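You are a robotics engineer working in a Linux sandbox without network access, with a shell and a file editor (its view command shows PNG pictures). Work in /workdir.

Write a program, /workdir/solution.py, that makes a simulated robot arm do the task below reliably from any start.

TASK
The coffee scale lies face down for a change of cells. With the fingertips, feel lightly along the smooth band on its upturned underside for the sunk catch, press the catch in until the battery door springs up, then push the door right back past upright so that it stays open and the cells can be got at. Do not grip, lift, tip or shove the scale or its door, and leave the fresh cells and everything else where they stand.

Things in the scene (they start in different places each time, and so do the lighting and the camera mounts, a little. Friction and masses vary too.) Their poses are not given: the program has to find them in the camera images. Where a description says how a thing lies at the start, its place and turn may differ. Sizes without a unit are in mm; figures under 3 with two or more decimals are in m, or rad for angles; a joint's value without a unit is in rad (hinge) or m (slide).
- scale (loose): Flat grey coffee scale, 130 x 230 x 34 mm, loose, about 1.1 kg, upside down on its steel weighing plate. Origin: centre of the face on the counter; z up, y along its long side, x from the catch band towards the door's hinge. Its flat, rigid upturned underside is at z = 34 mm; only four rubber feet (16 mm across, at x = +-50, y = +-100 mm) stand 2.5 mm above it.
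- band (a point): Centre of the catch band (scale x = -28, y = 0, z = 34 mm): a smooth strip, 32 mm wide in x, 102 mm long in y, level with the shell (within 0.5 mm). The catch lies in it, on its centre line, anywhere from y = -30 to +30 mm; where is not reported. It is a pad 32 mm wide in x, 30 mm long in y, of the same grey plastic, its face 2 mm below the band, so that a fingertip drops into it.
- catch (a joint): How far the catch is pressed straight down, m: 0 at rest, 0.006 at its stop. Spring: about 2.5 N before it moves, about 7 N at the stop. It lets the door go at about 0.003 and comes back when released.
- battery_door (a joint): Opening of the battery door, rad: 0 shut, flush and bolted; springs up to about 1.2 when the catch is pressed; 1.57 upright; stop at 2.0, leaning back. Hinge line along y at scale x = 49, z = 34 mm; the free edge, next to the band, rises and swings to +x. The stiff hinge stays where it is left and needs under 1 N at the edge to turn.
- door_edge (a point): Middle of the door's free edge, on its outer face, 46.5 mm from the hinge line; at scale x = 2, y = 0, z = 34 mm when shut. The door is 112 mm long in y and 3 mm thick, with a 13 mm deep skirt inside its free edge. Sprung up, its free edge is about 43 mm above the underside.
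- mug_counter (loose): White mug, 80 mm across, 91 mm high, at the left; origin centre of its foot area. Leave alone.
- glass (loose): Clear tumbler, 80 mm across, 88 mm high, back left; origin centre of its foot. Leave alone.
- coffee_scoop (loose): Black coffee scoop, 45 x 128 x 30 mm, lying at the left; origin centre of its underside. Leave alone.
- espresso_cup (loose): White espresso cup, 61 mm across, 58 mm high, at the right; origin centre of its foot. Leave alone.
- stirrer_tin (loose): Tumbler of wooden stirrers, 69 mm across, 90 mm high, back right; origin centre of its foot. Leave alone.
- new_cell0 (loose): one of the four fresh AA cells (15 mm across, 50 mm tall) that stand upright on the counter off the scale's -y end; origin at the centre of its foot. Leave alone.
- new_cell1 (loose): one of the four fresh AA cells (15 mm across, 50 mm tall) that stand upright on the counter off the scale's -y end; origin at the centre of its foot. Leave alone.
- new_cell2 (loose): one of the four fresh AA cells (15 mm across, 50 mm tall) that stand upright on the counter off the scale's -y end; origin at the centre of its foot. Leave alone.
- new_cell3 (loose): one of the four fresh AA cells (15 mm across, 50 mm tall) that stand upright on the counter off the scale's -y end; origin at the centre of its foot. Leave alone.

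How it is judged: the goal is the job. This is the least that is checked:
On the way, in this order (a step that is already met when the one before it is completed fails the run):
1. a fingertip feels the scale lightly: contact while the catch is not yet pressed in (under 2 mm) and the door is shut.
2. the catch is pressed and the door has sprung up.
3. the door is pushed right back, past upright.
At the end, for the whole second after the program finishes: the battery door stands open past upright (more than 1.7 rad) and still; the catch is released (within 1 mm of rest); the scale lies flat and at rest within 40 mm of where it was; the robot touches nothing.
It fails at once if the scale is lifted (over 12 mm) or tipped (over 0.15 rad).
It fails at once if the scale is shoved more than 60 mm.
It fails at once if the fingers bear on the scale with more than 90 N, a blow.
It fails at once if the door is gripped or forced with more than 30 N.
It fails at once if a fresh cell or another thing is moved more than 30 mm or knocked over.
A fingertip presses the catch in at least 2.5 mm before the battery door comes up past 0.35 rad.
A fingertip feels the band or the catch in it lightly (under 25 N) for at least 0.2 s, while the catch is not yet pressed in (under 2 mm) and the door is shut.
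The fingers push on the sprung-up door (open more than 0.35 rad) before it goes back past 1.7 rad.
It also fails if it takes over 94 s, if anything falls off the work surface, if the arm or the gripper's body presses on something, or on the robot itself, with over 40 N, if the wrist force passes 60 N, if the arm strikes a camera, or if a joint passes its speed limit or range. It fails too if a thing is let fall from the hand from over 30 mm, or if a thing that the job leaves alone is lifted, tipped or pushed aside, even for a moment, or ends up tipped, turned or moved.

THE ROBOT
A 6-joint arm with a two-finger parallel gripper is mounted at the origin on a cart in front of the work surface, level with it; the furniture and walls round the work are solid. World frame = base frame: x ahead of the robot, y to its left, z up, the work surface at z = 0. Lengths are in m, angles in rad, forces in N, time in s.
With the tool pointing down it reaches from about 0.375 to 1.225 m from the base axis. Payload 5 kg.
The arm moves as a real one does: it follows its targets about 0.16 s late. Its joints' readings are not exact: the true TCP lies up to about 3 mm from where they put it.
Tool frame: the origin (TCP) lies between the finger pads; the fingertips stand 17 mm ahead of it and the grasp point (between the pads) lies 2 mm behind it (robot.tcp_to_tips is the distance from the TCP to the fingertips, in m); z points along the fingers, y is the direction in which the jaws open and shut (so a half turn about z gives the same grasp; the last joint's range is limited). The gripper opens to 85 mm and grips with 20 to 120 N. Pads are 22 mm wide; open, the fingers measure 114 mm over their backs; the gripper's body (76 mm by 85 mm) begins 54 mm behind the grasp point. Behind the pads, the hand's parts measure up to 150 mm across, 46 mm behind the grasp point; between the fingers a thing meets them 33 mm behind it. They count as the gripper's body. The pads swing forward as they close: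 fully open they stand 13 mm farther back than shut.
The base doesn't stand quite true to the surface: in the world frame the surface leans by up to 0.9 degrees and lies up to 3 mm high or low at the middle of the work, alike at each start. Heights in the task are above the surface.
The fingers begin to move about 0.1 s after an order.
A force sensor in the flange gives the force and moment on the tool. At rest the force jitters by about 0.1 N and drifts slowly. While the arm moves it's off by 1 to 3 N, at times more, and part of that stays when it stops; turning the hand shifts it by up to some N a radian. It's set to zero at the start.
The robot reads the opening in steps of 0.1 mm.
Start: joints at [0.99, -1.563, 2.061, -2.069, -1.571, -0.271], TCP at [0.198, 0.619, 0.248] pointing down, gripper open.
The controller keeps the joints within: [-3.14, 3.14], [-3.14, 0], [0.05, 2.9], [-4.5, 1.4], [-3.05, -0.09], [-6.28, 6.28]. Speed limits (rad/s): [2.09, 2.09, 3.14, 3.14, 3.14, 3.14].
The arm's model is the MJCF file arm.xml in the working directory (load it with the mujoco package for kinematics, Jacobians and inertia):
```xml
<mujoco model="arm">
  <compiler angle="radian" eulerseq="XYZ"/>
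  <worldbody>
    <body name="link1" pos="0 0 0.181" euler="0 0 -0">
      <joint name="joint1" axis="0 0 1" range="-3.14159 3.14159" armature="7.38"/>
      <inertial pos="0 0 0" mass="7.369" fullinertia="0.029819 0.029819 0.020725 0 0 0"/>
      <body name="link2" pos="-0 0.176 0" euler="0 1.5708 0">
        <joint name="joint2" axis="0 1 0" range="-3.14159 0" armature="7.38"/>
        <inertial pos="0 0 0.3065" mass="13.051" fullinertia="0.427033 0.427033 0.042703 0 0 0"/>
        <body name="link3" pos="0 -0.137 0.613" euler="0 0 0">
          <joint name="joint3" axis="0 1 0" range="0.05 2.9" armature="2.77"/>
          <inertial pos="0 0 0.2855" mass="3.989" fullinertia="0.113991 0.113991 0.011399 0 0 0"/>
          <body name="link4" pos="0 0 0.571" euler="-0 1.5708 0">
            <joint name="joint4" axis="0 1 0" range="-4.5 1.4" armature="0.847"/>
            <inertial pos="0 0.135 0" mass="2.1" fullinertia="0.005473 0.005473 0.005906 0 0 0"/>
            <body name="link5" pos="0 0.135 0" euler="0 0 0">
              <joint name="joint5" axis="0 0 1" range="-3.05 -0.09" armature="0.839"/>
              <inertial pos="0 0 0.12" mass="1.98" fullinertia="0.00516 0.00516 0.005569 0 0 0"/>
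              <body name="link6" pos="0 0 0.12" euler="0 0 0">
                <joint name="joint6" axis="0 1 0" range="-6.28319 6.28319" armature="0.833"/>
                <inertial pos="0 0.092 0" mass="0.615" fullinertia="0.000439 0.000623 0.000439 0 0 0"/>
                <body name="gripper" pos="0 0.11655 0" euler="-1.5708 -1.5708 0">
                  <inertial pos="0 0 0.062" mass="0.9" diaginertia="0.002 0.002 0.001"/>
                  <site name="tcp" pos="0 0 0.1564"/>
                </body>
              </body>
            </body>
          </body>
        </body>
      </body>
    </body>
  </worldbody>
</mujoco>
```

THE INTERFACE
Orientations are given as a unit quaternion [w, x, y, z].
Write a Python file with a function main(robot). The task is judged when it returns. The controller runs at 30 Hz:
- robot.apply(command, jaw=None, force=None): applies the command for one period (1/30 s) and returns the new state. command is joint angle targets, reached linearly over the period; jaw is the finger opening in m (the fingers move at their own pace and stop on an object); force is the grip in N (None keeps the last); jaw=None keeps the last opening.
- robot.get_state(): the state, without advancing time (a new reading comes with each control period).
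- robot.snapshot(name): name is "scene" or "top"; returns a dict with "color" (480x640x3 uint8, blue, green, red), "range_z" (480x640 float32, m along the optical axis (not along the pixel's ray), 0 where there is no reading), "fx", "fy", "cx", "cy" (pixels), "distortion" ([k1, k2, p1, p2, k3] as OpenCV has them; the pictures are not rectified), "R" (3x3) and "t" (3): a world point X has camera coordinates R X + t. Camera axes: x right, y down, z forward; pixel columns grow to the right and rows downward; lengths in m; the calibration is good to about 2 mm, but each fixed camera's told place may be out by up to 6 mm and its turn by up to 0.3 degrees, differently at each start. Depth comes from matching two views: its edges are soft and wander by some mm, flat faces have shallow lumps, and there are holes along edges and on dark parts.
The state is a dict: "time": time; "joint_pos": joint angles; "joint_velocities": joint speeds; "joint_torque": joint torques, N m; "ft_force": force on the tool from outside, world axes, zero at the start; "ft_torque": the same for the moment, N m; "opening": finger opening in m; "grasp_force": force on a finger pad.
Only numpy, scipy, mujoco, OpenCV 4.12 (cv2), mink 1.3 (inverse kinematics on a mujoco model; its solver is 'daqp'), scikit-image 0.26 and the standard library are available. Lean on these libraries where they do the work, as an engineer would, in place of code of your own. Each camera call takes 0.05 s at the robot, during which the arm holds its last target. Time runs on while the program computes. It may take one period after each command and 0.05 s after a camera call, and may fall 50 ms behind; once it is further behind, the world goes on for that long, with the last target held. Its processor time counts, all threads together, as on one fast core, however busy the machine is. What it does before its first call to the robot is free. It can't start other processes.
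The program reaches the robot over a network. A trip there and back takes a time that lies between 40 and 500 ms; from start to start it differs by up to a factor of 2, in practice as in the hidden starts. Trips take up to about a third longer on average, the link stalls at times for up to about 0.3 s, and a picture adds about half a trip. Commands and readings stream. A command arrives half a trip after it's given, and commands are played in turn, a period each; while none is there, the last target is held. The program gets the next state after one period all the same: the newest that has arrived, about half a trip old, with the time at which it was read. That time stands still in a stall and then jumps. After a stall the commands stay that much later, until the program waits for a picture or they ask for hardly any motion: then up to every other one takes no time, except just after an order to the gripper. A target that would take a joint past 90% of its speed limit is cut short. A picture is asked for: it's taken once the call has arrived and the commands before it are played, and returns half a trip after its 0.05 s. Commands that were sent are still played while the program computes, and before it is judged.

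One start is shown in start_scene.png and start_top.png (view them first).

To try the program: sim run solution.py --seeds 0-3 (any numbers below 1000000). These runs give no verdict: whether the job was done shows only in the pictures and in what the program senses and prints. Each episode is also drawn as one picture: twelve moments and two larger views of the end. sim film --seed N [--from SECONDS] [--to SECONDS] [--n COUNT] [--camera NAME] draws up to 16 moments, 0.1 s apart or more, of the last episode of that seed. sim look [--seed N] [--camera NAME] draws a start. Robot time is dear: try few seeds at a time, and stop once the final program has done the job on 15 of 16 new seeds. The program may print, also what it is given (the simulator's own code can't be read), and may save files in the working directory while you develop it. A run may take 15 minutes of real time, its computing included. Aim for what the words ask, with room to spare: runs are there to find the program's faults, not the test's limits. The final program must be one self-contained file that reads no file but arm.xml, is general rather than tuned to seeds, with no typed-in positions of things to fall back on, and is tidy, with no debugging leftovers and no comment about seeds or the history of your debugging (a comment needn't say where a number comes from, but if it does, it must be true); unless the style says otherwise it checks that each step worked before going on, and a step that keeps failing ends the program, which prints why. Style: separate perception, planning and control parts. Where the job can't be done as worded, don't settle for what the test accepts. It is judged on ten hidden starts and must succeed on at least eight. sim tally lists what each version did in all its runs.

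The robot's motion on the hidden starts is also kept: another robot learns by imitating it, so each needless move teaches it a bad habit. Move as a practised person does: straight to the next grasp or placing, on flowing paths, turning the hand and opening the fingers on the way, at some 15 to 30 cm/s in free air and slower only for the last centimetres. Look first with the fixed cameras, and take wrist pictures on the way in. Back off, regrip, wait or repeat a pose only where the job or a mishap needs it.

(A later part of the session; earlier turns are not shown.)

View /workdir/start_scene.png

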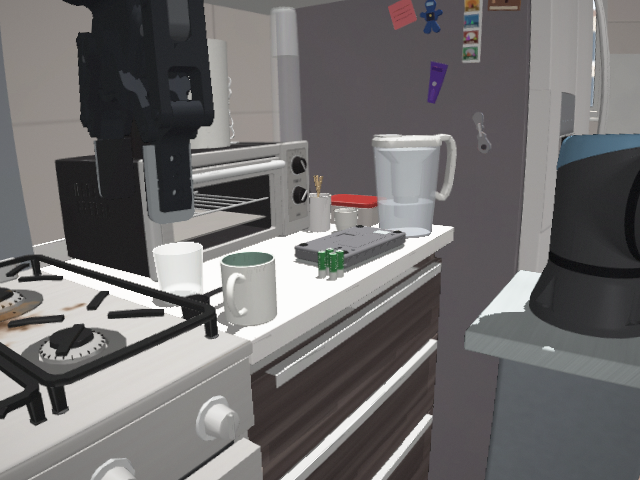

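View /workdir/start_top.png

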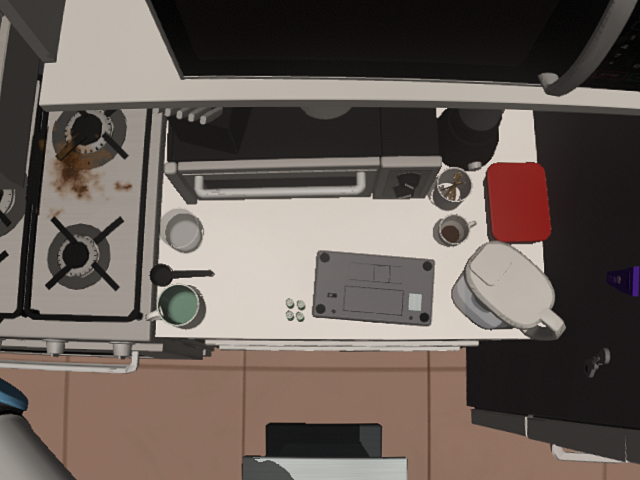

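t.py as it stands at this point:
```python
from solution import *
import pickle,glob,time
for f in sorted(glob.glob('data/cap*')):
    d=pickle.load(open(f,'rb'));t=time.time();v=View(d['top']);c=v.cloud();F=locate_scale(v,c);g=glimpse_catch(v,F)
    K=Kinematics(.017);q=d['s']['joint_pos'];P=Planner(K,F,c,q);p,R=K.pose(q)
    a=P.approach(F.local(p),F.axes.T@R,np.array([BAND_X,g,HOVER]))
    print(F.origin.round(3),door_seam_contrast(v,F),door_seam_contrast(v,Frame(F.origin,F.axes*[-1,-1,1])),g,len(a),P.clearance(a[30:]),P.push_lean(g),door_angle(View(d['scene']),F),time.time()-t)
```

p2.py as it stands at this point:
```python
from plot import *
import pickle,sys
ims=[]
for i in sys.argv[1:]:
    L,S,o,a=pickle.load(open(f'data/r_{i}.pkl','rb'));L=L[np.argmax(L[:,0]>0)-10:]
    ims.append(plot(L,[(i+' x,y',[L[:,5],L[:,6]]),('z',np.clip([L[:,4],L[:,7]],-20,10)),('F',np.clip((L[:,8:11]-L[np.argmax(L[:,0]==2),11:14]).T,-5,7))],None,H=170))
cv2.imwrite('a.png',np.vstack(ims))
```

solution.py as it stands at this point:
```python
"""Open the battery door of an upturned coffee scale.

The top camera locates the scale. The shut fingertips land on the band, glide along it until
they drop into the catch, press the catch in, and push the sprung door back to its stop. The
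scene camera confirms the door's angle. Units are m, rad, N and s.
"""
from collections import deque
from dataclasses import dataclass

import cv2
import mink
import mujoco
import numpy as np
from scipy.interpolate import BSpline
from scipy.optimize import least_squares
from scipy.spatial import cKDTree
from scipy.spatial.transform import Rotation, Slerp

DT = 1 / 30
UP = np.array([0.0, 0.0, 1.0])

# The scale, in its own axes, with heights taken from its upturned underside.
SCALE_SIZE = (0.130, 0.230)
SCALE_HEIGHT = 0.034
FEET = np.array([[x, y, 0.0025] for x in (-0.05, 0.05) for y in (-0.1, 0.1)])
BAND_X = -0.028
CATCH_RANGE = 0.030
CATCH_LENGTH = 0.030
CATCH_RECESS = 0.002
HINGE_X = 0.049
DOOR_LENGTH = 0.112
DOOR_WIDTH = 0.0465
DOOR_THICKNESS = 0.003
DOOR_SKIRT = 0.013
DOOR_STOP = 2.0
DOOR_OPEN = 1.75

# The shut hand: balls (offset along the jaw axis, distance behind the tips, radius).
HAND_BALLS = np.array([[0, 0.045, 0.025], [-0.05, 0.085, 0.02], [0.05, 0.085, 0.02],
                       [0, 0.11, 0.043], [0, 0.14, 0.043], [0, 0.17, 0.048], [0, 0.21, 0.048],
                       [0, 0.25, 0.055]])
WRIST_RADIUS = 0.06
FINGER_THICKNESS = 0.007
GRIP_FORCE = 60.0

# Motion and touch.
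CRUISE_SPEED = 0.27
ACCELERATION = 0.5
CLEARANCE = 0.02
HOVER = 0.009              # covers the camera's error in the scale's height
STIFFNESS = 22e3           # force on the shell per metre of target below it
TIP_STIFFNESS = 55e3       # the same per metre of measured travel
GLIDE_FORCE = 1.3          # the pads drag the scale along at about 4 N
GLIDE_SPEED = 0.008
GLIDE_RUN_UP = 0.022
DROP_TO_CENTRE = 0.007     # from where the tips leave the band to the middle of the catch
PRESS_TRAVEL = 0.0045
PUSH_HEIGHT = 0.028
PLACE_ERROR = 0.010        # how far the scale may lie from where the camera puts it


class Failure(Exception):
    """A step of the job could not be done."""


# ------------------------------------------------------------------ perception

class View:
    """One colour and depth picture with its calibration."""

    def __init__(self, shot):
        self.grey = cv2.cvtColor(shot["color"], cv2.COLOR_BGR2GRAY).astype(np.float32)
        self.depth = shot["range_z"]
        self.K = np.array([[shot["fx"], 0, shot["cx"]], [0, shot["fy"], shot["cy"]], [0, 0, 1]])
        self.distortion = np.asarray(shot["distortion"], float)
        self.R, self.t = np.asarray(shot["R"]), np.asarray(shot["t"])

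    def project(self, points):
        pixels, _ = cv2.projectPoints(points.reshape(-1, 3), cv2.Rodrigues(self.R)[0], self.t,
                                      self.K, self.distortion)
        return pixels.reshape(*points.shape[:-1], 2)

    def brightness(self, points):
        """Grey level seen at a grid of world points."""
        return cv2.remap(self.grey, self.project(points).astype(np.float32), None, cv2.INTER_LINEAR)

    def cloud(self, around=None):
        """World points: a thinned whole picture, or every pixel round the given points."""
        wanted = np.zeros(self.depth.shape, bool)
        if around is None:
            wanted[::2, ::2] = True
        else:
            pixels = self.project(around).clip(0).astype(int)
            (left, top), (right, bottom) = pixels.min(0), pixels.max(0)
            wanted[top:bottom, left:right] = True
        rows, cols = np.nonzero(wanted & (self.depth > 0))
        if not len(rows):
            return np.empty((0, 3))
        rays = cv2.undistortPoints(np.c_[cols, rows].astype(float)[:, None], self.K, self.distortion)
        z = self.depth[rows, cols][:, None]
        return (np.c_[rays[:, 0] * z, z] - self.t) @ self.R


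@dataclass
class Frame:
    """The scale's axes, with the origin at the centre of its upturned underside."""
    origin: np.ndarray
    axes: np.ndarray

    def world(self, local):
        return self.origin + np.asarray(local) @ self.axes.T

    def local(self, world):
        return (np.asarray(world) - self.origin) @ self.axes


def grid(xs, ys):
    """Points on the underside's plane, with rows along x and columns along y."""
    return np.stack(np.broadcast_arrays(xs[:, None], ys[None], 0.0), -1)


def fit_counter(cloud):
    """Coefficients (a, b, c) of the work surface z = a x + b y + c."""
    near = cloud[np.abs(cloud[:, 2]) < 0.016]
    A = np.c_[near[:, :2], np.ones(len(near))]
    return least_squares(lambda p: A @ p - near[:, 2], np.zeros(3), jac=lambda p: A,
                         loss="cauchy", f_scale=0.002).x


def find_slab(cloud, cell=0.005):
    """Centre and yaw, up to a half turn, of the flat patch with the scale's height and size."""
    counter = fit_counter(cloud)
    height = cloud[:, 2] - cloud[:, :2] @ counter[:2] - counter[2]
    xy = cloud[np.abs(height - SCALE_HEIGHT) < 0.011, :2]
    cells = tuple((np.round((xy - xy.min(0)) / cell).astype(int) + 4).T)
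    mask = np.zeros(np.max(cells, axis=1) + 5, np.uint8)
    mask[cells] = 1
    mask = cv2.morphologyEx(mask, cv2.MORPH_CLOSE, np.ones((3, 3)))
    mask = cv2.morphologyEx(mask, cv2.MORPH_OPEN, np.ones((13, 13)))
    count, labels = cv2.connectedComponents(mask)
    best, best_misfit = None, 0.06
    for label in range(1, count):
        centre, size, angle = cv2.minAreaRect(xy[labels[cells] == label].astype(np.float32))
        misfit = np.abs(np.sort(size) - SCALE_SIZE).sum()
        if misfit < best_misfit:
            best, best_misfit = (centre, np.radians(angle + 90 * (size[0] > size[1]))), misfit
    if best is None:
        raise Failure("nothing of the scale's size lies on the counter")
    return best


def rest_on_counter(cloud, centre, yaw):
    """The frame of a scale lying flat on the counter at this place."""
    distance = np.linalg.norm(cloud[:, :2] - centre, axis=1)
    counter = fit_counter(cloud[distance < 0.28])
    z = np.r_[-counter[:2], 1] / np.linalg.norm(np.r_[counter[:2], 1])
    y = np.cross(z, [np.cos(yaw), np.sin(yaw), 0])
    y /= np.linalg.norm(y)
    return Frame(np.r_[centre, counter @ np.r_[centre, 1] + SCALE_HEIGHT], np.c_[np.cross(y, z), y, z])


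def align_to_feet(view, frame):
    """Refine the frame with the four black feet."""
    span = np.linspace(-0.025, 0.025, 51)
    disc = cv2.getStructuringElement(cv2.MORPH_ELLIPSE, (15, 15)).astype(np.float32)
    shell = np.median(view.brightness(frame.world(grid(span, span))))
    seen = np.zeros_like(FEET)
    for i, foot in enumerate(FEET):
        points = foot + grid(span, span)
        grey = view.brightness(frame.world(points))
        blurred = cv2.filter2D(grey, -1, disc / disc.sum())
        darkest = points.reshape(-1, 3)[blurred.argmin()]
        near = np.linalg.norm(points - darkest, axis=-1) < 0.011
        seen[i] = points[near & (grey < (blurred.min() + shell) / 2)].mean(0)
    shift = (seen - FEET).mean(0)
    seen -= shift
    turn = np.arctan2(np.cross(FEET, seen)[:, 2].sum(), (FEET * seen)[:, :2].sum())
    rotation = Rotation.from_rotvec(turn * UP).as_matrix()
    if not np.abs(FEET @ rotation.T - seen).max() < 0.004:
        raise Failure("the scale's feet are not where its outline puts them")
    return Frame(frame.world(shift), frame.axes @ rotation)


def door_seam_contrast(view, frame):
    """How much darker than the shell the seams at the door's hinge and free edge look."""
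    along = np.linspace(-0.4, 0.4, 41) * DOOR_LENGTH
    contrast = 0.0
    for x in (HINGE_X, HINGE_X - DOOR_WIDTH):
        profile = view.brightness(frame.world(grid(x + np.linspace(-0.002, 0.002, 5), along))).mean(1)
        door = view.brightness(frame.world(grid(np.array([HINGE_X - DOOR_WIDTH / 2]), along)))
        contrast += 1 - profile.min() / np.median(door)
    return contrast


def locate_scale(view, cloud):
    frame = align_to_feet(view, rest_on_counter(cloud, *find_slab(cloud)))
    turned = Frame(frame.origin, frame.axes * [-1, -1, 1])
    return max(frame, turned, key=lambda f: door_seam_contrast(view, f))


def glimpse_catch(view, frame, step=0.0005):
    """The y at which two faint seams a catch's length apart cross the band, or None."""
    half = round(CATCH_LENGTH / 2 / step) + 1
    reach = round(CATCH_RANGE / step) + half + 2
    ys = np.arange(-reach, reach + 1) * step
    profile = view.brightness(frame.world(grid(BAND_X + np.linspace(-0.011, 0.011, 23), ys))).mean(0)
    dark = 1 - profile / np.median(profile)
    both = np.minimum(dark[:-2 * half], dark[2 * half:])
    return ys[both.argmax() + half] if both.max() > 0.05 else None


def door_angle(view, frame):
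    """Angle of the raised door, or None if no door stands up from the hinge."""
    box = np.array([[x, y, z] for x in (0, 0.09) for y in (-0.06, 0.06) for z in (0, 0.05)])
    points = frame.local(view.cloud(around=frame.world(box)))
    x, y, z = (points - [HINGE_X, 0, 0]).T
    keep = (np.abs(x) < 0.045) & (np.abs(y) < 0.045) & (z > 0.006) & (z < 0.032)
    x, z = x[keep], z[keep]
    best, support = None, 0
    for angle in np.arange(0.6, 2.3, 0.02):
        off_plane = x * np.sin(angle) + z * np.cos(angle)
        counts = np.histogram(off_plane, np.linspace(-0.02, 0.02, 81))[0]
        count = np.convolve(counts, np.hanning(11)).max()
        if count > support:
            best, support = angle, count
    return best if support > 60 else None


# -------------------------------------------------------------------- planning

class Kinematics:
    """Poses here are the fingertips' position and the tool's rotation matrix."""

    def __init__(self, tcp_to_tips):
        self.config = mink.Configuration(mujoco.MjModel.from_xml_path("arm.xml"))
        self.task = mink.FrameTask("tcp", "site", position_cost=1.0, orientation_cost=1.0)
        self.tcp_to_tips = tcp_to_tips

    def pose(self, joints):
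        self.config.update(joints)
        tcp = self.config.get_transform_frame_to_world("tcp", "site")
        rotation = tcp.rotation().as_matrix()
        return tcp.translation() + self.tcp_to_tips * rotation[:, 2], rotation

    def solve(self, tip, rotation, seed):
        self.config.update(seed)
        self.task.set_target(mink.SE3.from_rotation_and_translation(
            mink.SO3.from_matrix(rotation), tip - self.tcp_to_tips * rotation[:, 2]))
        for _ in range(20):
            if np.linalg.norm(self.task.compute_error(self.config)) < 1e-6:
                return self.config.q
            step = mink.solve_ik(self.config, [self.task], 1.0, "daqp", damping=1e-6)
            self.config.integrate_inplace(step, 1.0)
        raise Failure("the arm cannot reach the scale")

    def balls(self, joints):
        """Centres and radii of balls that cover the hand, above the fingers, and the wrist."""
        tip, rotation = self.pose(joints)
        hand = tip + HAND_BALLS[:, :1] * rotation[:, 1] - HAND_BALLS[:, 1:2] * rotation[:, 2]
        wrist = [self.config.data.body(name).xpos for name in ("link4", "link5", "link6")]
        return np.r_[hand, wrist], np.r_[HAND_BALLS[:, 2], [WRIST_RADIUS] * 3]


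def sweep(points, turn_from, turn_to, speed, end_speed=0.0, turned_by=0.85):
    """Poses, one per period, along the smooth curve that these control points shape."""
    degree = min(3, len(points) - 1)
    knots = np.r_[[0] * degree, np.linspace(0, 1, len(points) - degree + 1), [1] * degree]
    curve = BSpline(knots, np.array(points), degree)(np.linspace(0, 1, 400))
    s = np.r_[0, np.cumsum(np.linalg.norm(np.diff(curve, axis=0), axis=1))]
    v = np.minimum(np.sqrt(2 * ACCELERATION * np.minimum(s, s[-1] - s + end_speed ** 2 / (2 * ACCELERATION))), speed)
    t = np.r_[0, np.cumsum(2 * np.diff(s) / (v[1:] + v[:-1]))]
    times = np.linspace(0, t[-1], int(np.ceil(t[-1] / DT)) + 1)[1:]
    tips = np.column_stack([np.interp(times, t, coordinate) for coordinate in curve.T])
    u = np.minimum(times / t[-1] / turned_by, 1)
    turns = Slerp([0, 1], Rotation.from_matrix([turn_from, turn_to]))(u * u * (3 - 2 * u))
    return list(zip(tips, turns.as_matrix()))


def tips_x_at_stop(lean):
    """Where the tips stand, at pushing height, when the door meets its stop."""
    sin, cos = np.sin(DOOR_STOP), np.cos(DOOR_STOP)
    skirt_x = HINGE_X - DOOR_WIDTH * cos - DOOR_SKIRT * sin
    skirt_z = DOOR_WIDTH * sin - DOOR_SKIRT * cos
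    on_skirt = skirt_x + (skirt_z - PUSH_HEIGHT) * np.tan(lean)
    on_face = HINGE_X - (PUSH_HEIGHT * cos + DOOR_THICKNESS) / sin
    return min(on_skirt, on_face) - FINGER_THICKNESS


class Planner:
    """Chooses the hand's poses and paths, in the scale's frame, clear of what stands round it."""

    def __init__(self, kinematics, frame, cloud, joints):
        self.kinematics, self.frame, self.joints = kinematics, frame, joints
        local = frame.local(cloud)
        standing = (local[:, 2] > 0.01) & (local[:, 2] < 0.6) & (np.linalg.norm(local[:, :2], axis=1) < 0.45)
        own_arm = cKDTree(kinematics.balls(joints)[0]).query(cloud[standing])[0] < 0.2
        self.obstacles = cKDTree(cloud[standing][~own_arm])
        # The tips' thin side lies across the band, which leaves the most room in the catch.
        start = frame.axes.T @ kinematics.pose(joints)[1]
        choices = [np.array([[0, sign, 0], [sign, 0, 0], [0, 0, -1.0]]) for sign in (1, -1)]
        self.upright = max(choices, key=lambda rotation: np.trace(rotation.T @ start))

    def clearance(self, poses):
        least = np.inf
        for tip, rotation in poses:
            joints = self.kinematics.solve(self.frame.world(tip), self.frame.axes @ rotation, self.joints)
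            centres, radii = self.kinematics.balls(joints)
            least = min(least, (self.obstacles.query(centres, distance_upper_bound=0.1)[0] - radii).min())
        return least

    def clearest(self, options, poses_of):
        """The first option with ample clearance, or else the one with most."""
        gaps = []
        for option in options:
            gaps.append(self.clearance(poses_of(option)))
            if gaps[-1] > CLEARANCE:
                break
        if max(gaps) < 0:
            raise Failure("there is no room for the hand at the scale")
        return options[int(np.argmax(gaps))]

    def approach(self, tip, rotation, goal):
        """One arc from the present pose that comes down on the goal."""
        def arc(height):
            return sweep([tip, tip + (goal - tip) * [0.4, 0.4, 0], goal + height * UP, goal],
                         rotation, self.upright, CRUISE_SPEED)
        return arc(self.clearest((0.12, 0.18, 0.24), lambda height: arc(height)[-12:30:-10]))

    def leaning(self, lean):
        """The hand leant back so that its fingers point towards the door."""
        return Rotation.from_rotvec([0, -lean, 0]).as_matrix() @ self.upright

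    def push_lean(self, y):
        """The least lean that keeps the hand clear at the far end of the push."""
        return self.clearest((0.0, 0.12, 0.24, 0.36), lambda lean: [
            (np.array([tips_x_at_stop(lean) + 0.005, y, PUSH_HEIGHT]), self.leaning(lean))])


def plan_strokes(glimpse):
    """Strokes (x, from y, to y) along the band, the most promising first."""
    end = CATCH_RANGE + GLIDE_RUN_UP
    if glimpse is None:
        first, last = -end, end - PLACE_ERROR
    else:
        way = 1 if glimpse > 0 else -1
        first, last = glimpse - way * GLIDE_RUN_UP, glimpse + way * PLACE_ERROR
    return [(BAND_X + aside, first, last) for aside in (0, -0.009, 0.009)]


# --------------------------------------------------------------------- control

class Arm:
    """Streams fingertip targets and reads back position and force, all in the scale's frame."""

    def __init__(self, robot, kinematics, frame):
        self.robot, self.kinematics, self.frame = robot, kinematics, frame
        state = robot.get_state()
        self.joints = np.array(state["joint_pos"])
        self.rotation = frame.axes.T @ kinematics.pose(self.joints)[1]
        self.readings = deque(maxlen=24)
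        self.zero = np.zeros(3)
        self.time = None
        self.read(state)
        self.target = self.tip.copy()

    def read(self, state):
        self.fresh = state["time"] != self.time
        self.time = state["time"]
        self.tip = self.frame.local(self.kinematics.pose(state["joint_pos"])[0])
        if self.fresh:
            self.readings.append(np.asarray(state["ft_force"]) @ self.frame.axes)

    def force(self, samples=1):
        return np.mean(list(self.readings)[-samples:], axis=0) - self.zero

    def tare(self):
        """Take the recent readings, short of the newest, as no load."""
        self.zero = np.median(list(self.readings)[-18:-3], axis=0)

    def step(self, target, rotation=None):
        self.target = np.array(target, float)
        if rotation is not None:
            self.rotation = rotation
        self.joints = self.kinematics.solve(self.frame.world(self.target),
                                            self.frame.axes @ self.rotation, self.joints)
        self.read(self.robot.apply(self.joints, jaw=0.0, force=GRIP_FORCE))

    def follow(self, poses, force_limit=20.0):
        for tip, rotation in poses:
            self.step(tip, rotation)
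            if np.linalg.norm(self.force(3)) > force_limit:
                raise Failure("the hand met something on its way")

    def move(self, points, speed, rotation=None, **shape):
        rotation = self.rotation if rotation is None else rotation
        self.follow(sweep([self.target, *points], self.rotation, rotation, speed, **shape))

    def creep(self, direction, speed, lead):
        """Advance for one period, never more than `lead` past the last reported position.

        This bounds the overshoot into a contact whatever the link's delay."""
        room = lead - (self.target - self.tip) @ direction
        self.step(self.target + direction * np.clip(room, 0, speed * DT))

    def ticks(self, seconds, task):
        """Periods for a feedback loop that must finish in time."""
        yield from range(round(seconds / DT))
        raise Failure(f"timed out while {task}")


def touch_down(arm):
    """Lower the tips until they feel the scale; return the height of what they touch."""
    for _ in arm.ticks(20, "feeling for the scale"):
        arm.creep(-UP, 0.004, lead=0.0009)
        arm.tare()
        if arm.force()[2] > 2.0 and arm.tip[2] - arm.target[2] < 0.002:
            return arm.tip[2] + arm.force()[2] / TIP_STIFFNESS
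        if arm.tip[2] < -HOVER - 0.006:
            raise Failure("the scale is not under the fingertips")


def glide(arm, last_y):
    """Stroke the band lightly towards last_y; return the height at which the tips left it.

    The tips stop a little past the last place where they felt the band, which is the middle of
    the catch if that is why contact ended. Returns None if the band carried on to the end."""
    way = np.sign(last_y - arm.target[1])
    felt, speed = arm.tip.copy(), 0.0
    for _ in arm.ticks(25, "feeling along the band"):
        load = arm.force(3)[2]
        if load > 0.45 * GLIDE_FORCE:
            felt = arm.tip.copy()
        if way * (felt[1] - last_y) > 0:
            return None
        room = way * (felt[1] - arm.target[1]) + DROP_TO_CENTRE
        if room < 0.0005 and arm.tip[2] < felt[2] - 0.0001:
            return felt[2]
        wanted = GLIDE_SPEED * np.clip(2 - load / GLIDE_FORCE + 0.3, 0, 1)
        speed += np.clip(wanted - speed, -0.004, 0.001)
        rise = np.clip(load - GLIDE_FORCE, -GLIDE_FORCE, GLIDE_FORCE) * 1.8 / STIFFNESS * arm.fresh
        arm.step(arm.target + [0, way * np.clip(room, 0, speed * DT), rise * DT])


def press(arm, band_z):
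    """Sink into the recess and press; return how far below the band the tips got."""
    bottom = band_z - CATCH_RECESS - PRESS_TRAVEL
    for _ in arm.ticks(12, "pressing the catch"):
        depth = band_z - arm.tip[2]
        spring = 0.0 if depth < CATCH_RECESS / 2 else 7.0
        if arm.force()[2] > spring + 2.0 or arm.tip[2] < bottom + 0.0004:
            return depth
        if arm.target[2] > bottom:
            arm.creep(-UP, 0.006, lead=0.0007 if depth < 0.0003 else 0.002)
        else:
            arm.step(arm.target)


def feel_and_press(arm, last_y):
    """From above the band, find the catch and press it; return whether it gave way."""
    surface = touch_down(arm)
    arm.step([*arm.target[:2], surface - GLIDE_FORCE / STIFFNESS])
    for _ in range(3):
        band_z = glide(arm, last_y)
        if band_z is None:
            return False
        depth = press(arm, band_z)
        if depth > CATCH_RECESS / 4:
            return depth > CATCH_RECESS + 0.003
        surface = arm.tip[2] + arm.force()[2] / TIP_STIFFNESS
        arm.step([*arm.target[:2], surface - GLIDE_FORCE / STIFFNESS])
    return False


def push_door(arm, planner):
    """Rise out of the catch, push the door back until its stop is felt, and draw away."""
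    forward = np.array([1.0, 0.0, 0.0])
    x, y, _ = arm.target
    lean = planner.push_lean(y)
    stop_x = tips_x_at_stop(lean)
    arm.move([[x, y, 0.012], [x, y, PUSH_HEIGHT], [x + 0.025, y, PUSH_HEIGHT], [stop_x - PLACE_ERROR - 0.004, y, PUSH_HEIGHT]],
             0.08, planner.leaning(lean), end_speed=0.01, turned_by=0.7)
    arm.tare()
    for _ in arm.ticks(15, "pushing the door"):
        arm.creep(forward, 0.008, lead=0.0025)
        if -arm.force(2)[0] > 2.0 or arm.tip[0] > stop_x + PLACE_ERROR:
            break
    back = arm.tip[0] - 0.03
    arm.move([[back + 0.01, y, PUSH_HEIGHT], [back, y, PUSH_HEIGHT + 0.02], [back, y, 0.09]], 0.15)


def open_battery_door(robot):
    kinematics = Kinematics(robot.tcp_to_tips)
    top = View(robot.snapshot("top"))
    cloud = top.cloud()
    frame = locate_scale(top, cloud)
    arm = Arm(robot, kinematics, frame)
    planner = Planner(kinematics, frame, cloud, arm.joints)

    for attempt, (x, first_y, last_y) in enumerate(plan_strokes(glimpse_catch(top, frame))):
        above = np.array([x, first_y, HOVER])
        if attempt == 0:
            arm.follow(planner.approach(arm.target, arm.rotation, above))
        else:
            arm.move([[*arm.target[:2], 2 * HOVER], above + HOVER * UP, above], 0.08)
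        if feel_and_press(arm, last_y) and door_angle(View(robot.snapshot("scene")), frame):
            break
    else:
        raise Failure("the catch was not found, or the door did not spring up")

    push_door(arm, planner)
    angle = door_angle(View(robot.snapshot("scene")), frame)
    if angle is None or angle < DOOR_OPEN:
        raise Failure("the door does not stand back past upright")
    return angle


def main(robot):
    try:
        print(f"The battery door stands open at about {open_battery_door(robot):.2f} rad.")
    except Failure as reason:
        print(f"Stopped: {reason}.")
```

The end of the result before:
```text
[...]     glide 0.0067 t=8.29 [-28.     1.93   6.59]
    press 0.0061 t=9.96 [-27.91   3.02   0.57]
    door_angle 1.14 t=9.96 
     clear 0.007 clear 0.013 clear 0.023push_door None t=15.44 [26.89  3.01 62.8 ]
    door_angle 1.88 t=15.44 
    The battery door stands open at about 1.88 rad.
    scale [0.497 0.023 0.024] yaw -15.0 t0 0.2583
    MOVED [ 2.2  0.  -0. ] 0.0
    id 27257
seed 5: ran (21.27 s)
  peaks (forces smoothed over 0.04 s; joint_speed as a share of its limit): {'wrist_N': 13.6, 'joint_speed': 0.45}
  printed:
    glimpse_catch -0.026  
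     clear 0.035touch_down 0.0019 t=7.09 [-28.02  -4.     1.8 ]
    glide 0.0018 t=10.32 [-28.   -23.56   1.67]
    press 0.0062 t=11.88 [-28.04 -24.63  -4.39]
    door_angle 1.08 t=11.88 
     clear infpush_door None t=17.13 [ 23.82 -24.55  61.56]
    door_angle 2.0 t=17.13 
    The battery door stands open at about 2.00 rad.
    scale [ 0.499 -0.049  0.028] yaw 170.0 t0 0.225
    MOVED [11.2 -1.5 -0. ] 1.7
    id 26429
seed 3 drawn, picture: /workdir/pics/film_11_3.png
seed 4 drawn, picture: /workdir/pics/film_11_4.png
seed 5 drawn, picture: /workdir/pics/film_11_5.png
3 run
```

```bash
cd /workdir; python3 p2.py 25651 27257 26429
```

View /workdir/a.png

View /workdir/pics/film_11_5.png

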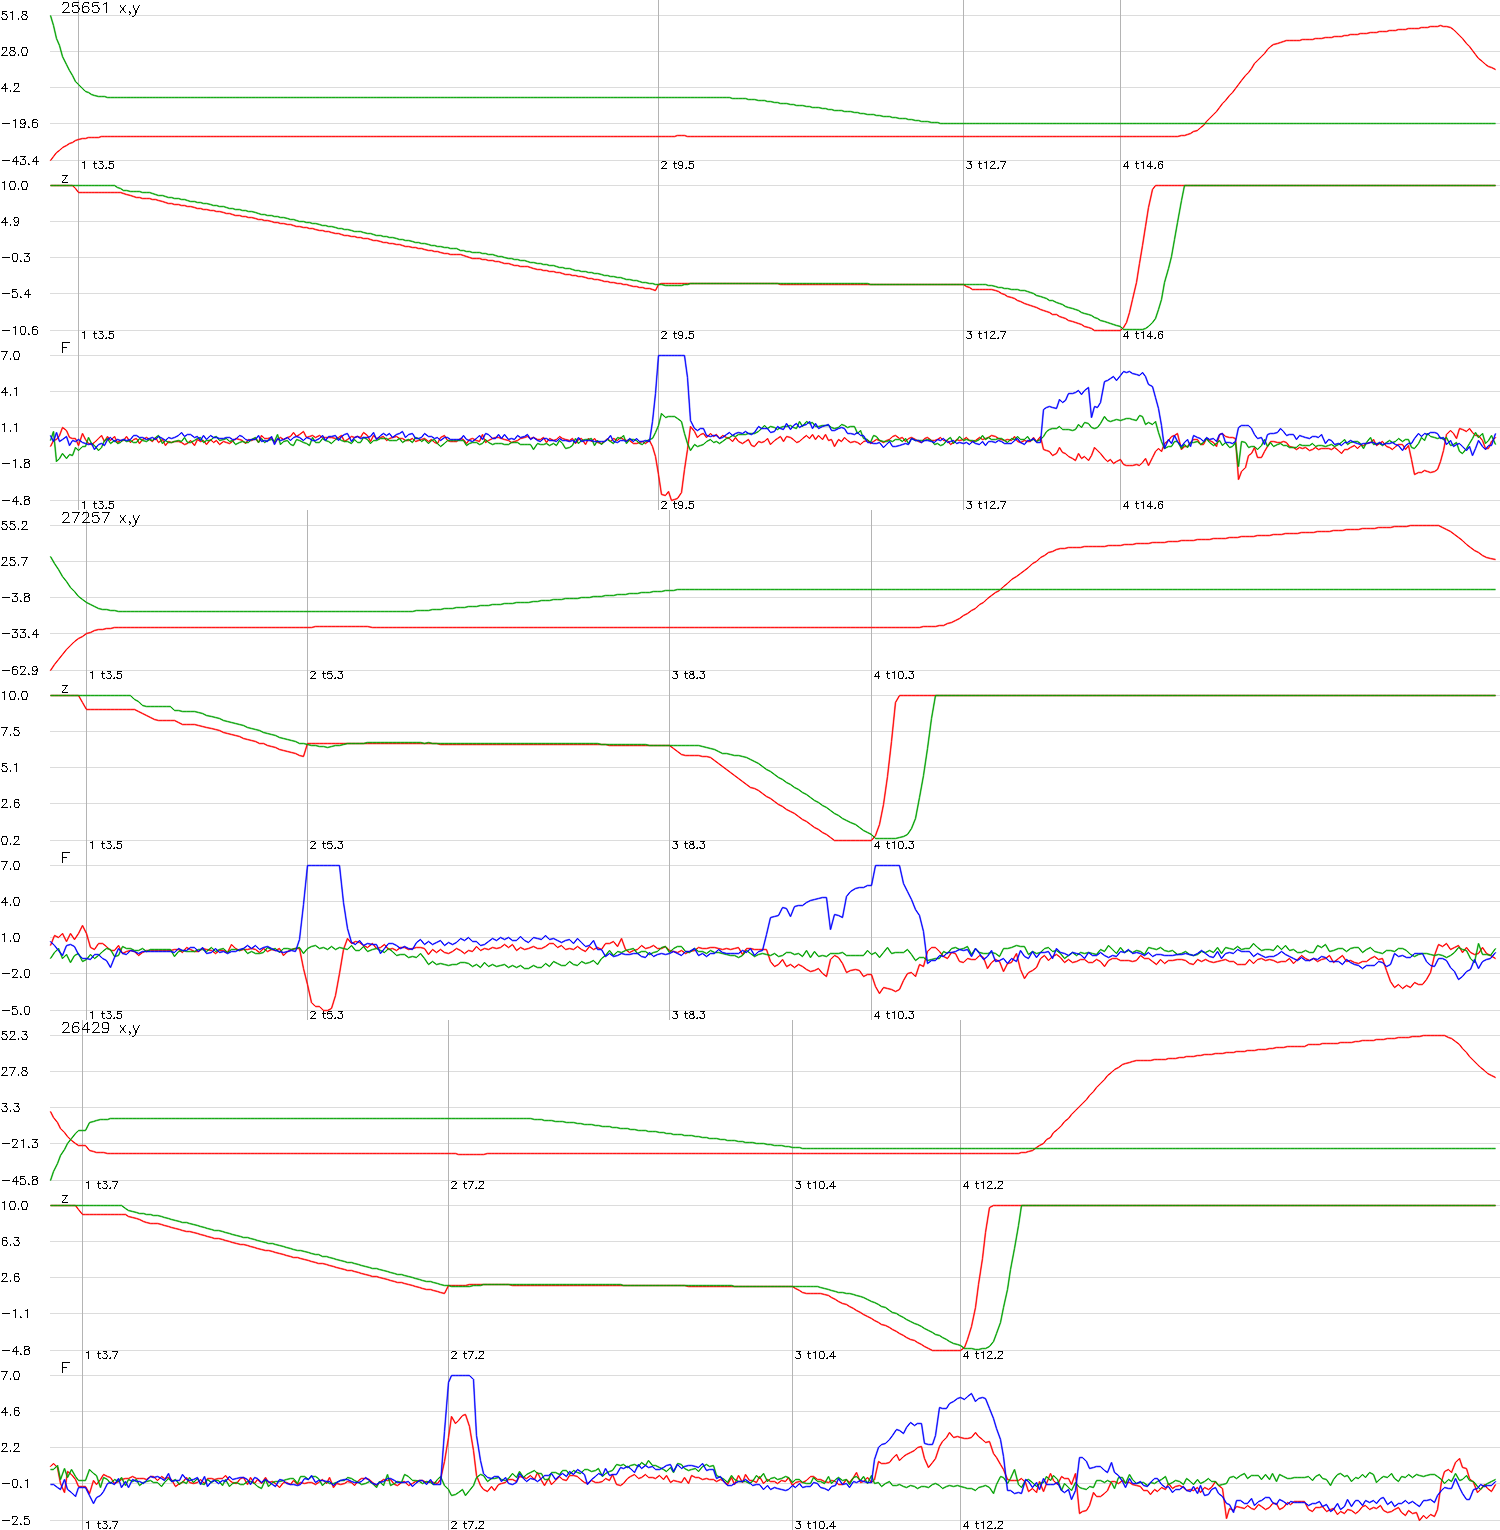

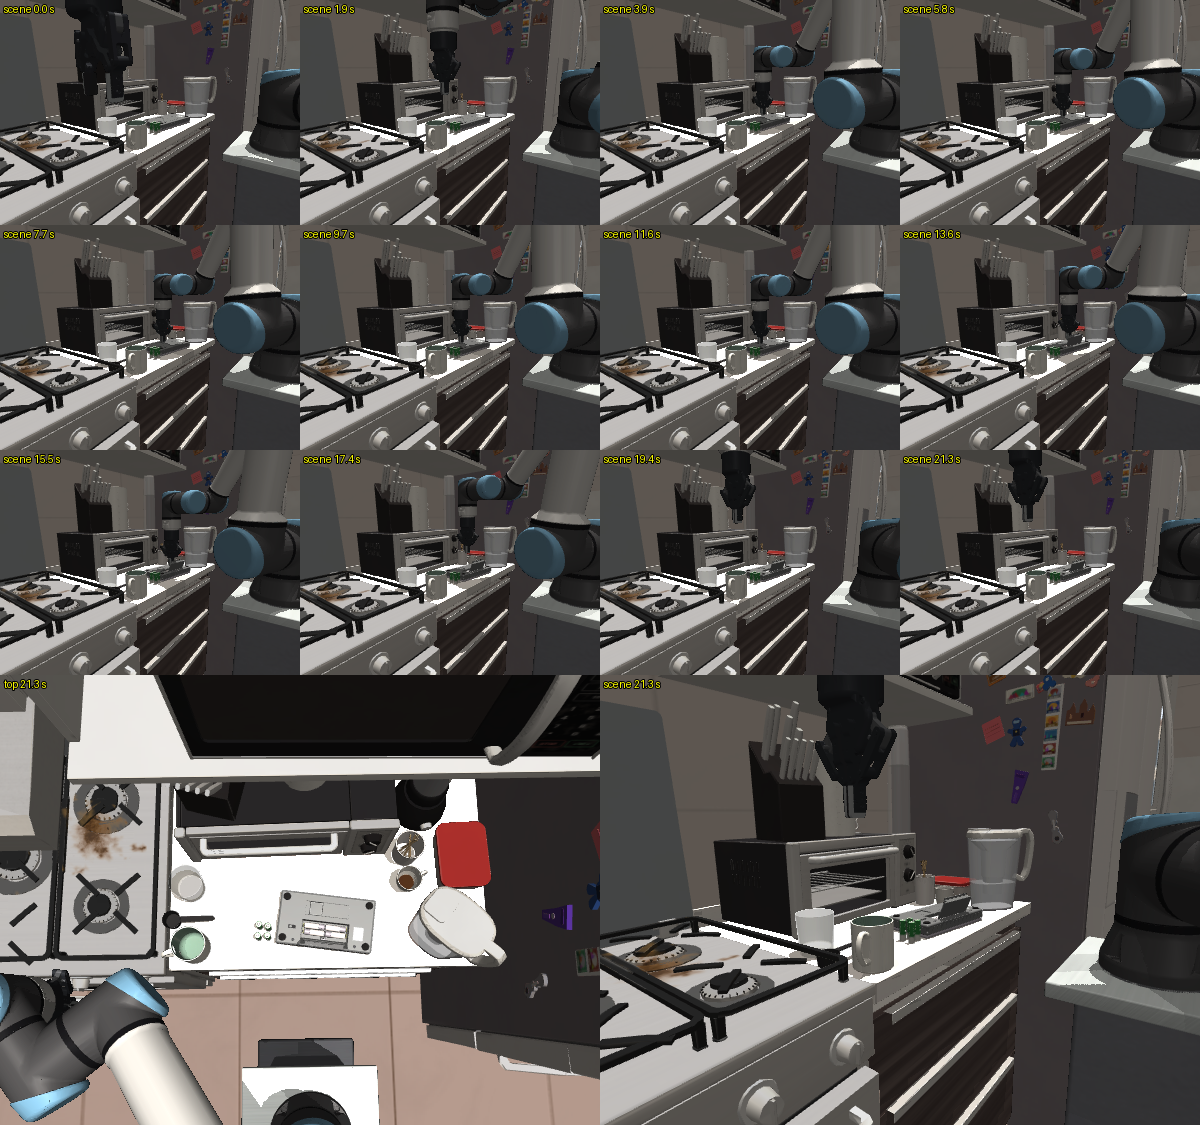

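```bash
cd /workdir; cat > t4.py <<'E'
from solution import *
import pickle,sys
rows=[]
for i in sys.argv[1:]:
  L,S,o,a=pickle.load(open(f'data/r_{i}.pkl','rb'));F=Frame(o,a);ims=[]
  for s in S[-3:-1]:
    l=F.local(View(s).cloud(around=F.world(np.array([[x,y,z] for x in(-.1,.1) for y in(-.06,.06) for z in(-.03,.08)]))));l=l[(abs(l[:,1])<.045)&(abs(l[:,0])<.1)&(l[:,2]<.08)]
    im=np.full((330,520,3),255,'u1')
    for p in l:cv2.circle(im,(int(180+p[0]*3500),int(270-p[2]*3500)),1,(0,0,0),-1)
    an=door_angle(View(s),F) or 0
    cv2.line(im,(351,270),(int(351-163*np.cos(an)),int(270-163*np.sin(an))),(0,0,255));cv2.putText(im,'%s %.2f'%(i,an),(5,20),0,.6,(0,0,255));ims.append(im)
  u,v=View(S[-2]).project(o[None])[0].astype(int)
  ims.append(cv2.resize(S[-2]['color'][v-55:v+27,u-65:u+65],(520,330),interpolation=2))
  rows.append(np.hstack(ims))
cv2.imwrite('b.png',np.vstack(rows))
E
python3 t4.py 25651 27257 26429
```

View /workdir/b.png

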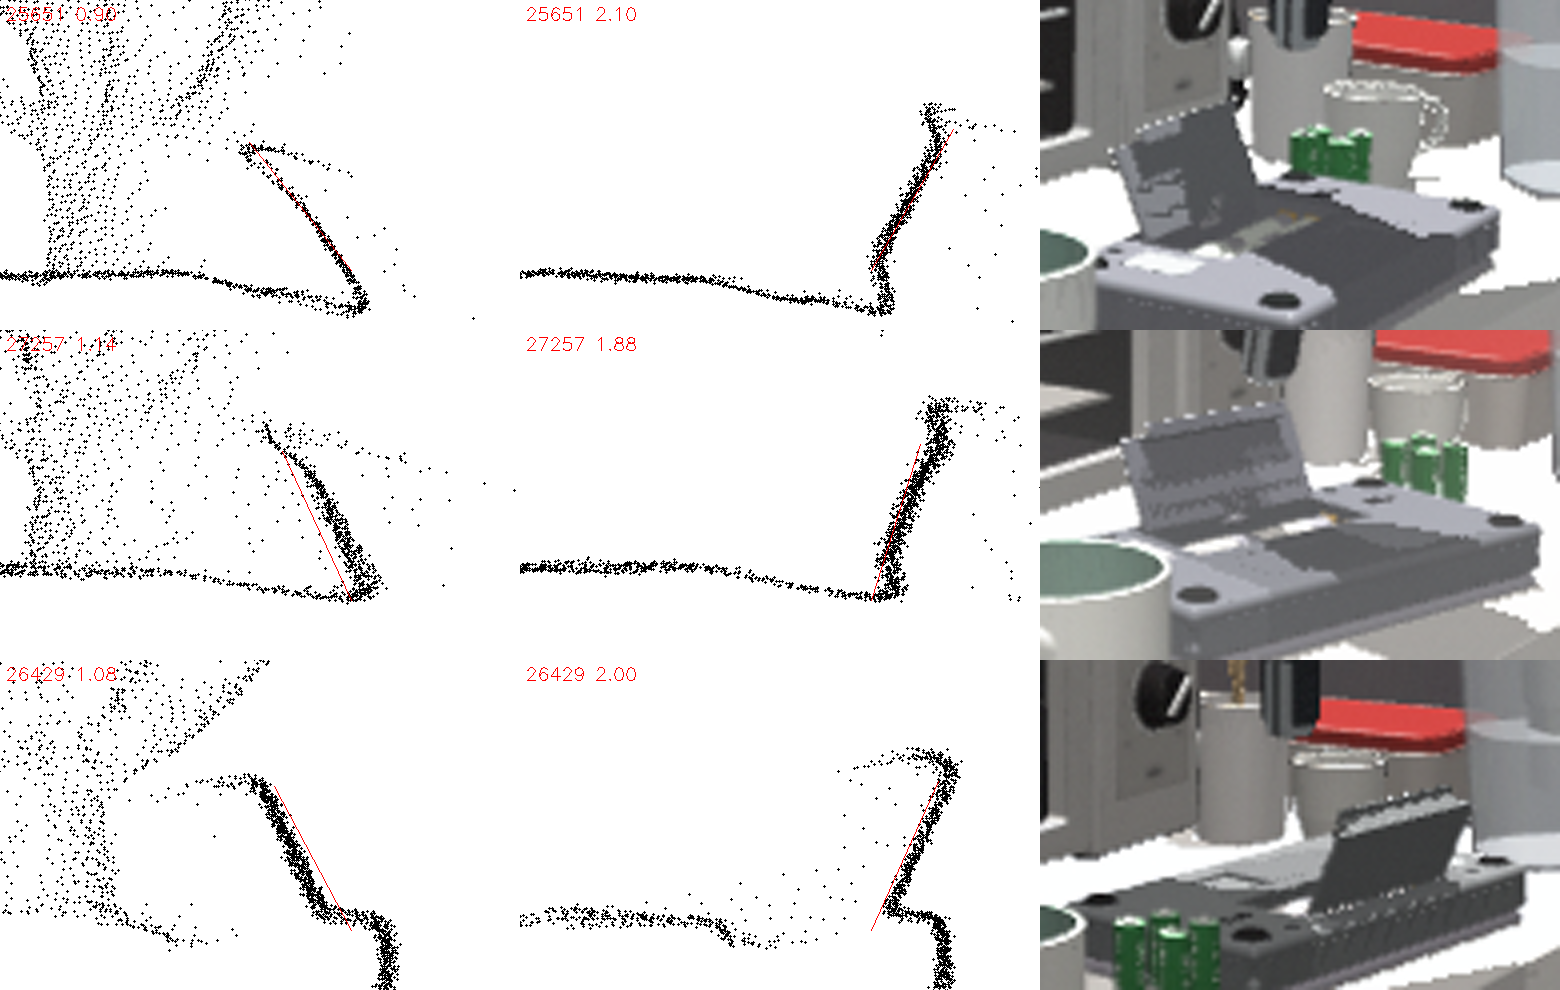

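```bash
cd /workdir; python3 - <<'E'
s=open('solution.py').read()
def cut(a,b,new):
    global s
    i=s.index(a);j=s.index(b,i) if b else len(s);s=s[:i]+new+s[j:]
def rep(a,b):
    global s
    assert a in s,a
    s=s.replace(a,b)
cut('def locate_scale','def glimpse_catch','''def points_on_scale(view, frame):
    """What the view sees on and above the scale, and the height it gives the underside."""
    corners = np.array([[x, y, z] for x in (-0.08, 0.1) for y in (-0.12, 0.12) for z in (-0.01, 0.05)])
    points = frame.local(view.cloud(around=frame.world(corners)))
    x, y, z = points.T
    shell = z[(x > -0.05) & (x < 0) & (np.abs(y) < 0.1) & (np.abs(z) < 0.018)]
    return points, np.median(shell) if len(shell) > 50 else 0.0


def locate_scale(top, cloud, scene):
    """Place and turn come from the top view; the height is the mean of both views."""
    frame = align_to_feet(top, rest_on_counter(cloud, *find_slab(cloud)))
    turned = Frame(frame.origin, frame.axes * [-1, -1, 1])
    frame = max(frame, turned, key=lambda f: door_seam_contrast(top, f))
    height = np.mean([points_on_scale(view, frame)[1] for view in (top, scene)])
    return Frame(frame.world(height * UP), frame.axes)


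''')
cut('def door_angle','# ----------------------------------------------------','''def door_angle(view, frame):
    """The door's opening, from the plane its points lie in, or None if it is out of sight."""
    points, underside = points_on_scale(view, frame)
    x, y, z = (points - [HINGE_X, 0, underside]).T
    over_door = (np.abs(x) < DOOR_WIDTH) & (np.abs(y) < 0.4 * DOOR_LENGTH)
    raised = over_door & (z > 0.006) & (z < 0.034)
    angles = np.arange(0.4, 2.3, 0.02)
    support = []
    for angle in angles:
        off_plane = x[raised] * np.sin(angle) + z[raised] * np.cos(angle)
        counts = np.histogram(off_plane, np.linspace(-0.02, 0.02, 81))[0]
        support.append(np.convolve(counts, np.hanning(15)).max())
    if max(support) > 60:
        return angles[np.argmax(support)]
    flush = over_door & (x > -0.03) & (x < -0.01) & (np.abs(z) < 0.003)
    return 0.0 if flush.sum() > 40 else None


''')
rep('FINGER_THICKNESS = 0.007\n','TIP_THICKNESS = 0.007\nFINGER_THICKNESS = 0.0145\n')
rep('min(on_skirt, on_face) - FINGER_THICKNESS','min(on_skirt - FINGER_THICKNESS, on_face - TIP_THICKNESS)')
rep('STIFFNESS = 22e3','STIFFNESS = 16e3')
rep('GLIDE_FORCE = 1.3          # the pads drag the scale along at about 4 N','GLIDE_FORCE = 1.2          # the pads grip well enough to drag the scale at a few N')
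rep('(0, -0.009, 0.009)','(0, -0.007, 0.007)')
rep('PUSH_HEIGHT = 0.028\n','PUSH_HEIGHT = 0.028\nSTOP_FORCE = 0.75          # rise in force at the door\'s stop; the scale slides at little more\n')
rep('''    v = np.minimum(np.sqrt(2 * ACCELERATION * np.minimum(s, s[-1] - s + end_speed ** 2 / (2 * ACCELERATION))), speed)
''','''    v = np.sqrt(np.minimum(2 * ACCELERATION * s, 2 * ACCELERATION * (s[-1] - s) + end_speed ** 2))
    v = np.minimum(v, speed)
''')
cut('    def ticks','def main','''
def periods(seconds, task):
    """Periods for a feedback loop that must finish in time."""
    yield from range(round(seconds / DT))
    raise Failure(f"timed out while {task}")


def touch_down(arm):
    """Lower the tips until they feel the scale."""
    for _ in periods(20, "feeling for the scale"):
        arm.creep(-UP, 0.004, lead=0.0009)
        arm.tare()
        if arm.force()[2] > 2.5 and arm.tip[2] - arm.target[2] < 0.002:
            return
        if arm.tip[2] < -2 * HOVER:
            raise Failure("the scale is not under the fingertips")


def glide(arm, last_y):
    """Stroke the band towards last_y until the tips drop; return the band's height there.

    The tips never run more than DROP_TO_CENTRE past the last place where they felt the band, so
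    they sink in the middle of the catch. Returns None if the band carries on to the end."""
    way = np.sign(last_y - arm.target[1])
    felt, speed = arm.tip.copy(), 0.0
    for _ in periods(25, "feeling along the band"):
        load = arm.force(3)[2]
        if load > 0.45 * GLIDE_FORCE:
            felt = arm.tip.copy()
        depth = felt[2] - arm.tip[2]
        if depth > 0.4 * CATCH_RECESS:
            return felt[2]
        if way * (felt[1] - last_y) > 0:
            return None

        x, y, z = arm.target
        if arm.force()[2] > 2.5 * GLIDE_FORCE:      # a firm touch: ease straight off to a light one
            z = arm.tip[2] + arm.force()[2] / TIP_STIFFNESS - GLIDE_FORCE / STIFFNESS
        elif way * (arm.tip[1] - felt[1]) > 0.003:  # nothing under the tips: let them sink
            z = min(z, max(z - 0.003 * DT, arm.tip[2] - 0.0003 - depth))
        elif arm.fresh:                             # on the band: hold the light touch
            z += 1.5 * min(load - GLIDE_FORCE, GLIDE_FORCE) / STIFFNESS * DT
        wanted = GLIDE_SPEED * np.clip(2.3 - load / GLIDE_FORCE, 0, 1)
        speed = min(wanted, speed + 0.03 * DT)
        room = way * (felt[1] - y) + DROP_TO_CENTRE
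        arm.step([x, y + way * np.clip(room, 0, speed * DT), z])


def press(arm, band_z):
    """Press down from inside the recess; return whether the catch gave far enough."""
    bottom = band_z - CATCH_RECESS - PRESS_TRAVEL
    for _ in periods(10, "pressing the catch"):
        if arm.force()[2] > 10.0 or arm.tip[2] < bottom + 0.0008:
            return band_z - arm.tip[2] > CATCH_RECESS + CATCH_RELEASE
        arm.creep(-UP, np.clip((arm.target[2] - bottom) / DT, 0, 0.005), lead=0.0016)


def release_door(arm, planner, strokes, look):
    """Feel for the catch and press it; return the band's height once the door is up."""
    for attempt, (x, first_y, last_y) in enumerate(strokes):
        above = np.array([x, first_y, HOVER])
        if attempt == 0:
            arm.follow(planner.approach(arm.target, arm.rotation, above))
        else:
            arm.move([[*arm.target[:2], 2 * HOVER], above + HOVER * UP, above], 0.08)
        touch_down(arm)
        band_z = glide(arm, last_y)
        if band_z is None or not press(arm, band_z):
            continue
        # The door takes a moment to rise. If it is out of sight, the push will feel for it.
        if any(look() != 0.0 for _ in range(3)):
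            return band_z
    raise Failure("the catch was not found, or the door did not spring up")


def push_door(arm, planner, band_z):
    """Push the door back and draw away; return whether its stop was felt."""
    x, y, z = arm.target
    height = band_z + PUSH_HEIGHT
    lean = planner.push_lean(y)
    stop_x = tips_x_at_stop(lean)
    slow_x = stop_x - PLACE_ERROR
    arm.move([[x, y, (z + height) / 2], [x, y, height], [(x + slow_x) / 2, y, height], [slow_x, y, height]],
             0.06, planner.leaning(lean), end_speed=0.01, turned_by=0.7)
    for _ in periods(15, "pushing the door"):
        arm.creep(FORWARD, 0.007, lead=0.0022)
        arm.tare()
        stopped = arm.tip[0] > slow_x - 0.001 and -arm.force(3)[0] > STOP_FORCE
        if stopped or arm.tip[0] > stop_x + PLACE_ERROR:
            break
    arm.step(arm.tip)
    back = arm.tip[0] - 0.03
    arm.move([[back + 0.01, y, height], [back, y, height + 0.02], [back, y, height + 0.06]], 0.15)
    return stopped


def open_battery_door(robot):
    kinematics = Kinematics(robot.tcp_to_tips)
    top, scene = View(robot.snapshot("top")), View(robot.snapshot("scene"))
    cloud = top.cloud()
    frame = locate_scale(top, cloud, scene)
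    arm = Arm(robot, kinematics, frame)
    planner = Planner(kinematics, frame, cloud, arm.joints)

    def look():
        return door_angle(View(robot.snapshot("scene")), frame)

    band_z = release_door(arm, planner, plan_strokes(glimpse_catch(top, frame)), look)
    for _ in range(2):
        stopped = push_door(arm, planner, band_z)
        angle = look()
        if stopped if angle is None else angle > DOOR_OPEN:
            return
    raise Failure("the door does not stand back past upright")


''')
cut('def main',None,'''def main(robot):
    try:
        open_battery_door(robot)
        print("The battery door stands open.")
    except Failure as reason:
        print(f"Stopped: {reason}.")
''')
rep('UP = np.array([0.0, 0.0, 1.0])\n','UP = np.array([0.0, 0.0, 1.0])\nFORWARD = np.array([1.0, 0.0, 0.0])\n')
rep('CATCH_RECESS = 0.002\n','CATCH_RECESS = 0.002\nCATCH_RELEASE = 0.003\n')
rep('HOVER = 0.009              # covers the camera\'s error',"HOVER = 0.009              # covers the cameras' error")
open('solution.py','w').write(s)
E
cat > t.py <<'E'
from solution import *
import pickle,glob,time
for f in sorted(glob.glob('data/cap*')):
    d=pickle.load(open(f,'rb'));v=View(d['top']);c=v.cloud();sc=View(d['scene']);F=locate_scale(v,c,sc)
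    print(F.origin.round(4),door_angle(sc,F))
for f in sorted(glob.glob('data/r_*')):
    L,S,o,a=pickle.load(open(f,'rb'));F=Frame(o,a);v=View(S[0])
    print(f,[door_angle(View(s),F) for s in S[1:-1]])
    P=L[L[:,0]==4];P=P[np.r_[True,np.diff(P[:,1])>0]];P=P[:P[:,5].argmax()]
    d=np.array([np.median(P[i-17:i-2,8])-P[i-2:i+1,8].mean() for i in range(18,len(P))]);x=P[18:,5]
    print(' '.join('%.0f:%.1f'%(a,b) for a,b in zip(x[::3],d[::3]) if a>25))
E
python3 t.py
```

```text
[0.5082 0.0615 0.0299] 0.0
[0.512  0.0188 0.0274] 0.0
[0.491  0.094  0.0295] 0.0
[0.4727 0.0066 0.0334] 0.0
[ 0.4992 -0.0493  0.0298] 0.0
[0.4968 0.0227 0.0277] 0.0
data/r_25651.pkl [np.float64(0.8600000000000004), np.float64(2.0800000000000014)]
29:0.4 33:-0.7 35:-0.7 35:0.0 36:0.1 36:0.3 37:0.1 38:0.1 38:0.2 39:-0.1 40:-0.2 40:-0.5 41:-0.3 42:0.2 42:0.0 43:0.5 44:2.3 44:2.0
data/r_26429.pkl [np.float64(1.1200000000000006), np.float64(2.0200000000000014)]
29:-0.5 33:-0.7 35:-0.6 35:0.2 36:0.4 36:0.1 37:-0.0 38:0.1 39:0.1 39:-0.0 40:-0.2 41:1.6 41:1.2 42:1.1 43:0.0 44:-0.2 44:-0.1 46:-0.1 46:0.1 47:0.1 47:0.3 48:0.2 48:0.1 49:-0.2 49:-0.1 50:0.1 51:0.2 51:0.2 52:0.5
data/r_27257.pkl [np.float64(1.0600000000000005), np.float64(2.0200000000000014)]
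31:-0.2 35:-0.5 37:-0.2 37:0.1 37:0.1 38:0.2 39:-0.1 39:0.0 40:-0.1 41:-0.1 41:0.2 42:-0.0 43:0.1 43:0.1 44:0.0 45:-0.0 45:0.2 46:0.1 47:-0.1 47:-0.1 48:0.1 49:-0.1 49:-0.2 50:-0.0 51:-0.1 51:-0.1 52:0.3 52:0.1 53:-0.2 54:1.7 54:2.1 55:1.9
```

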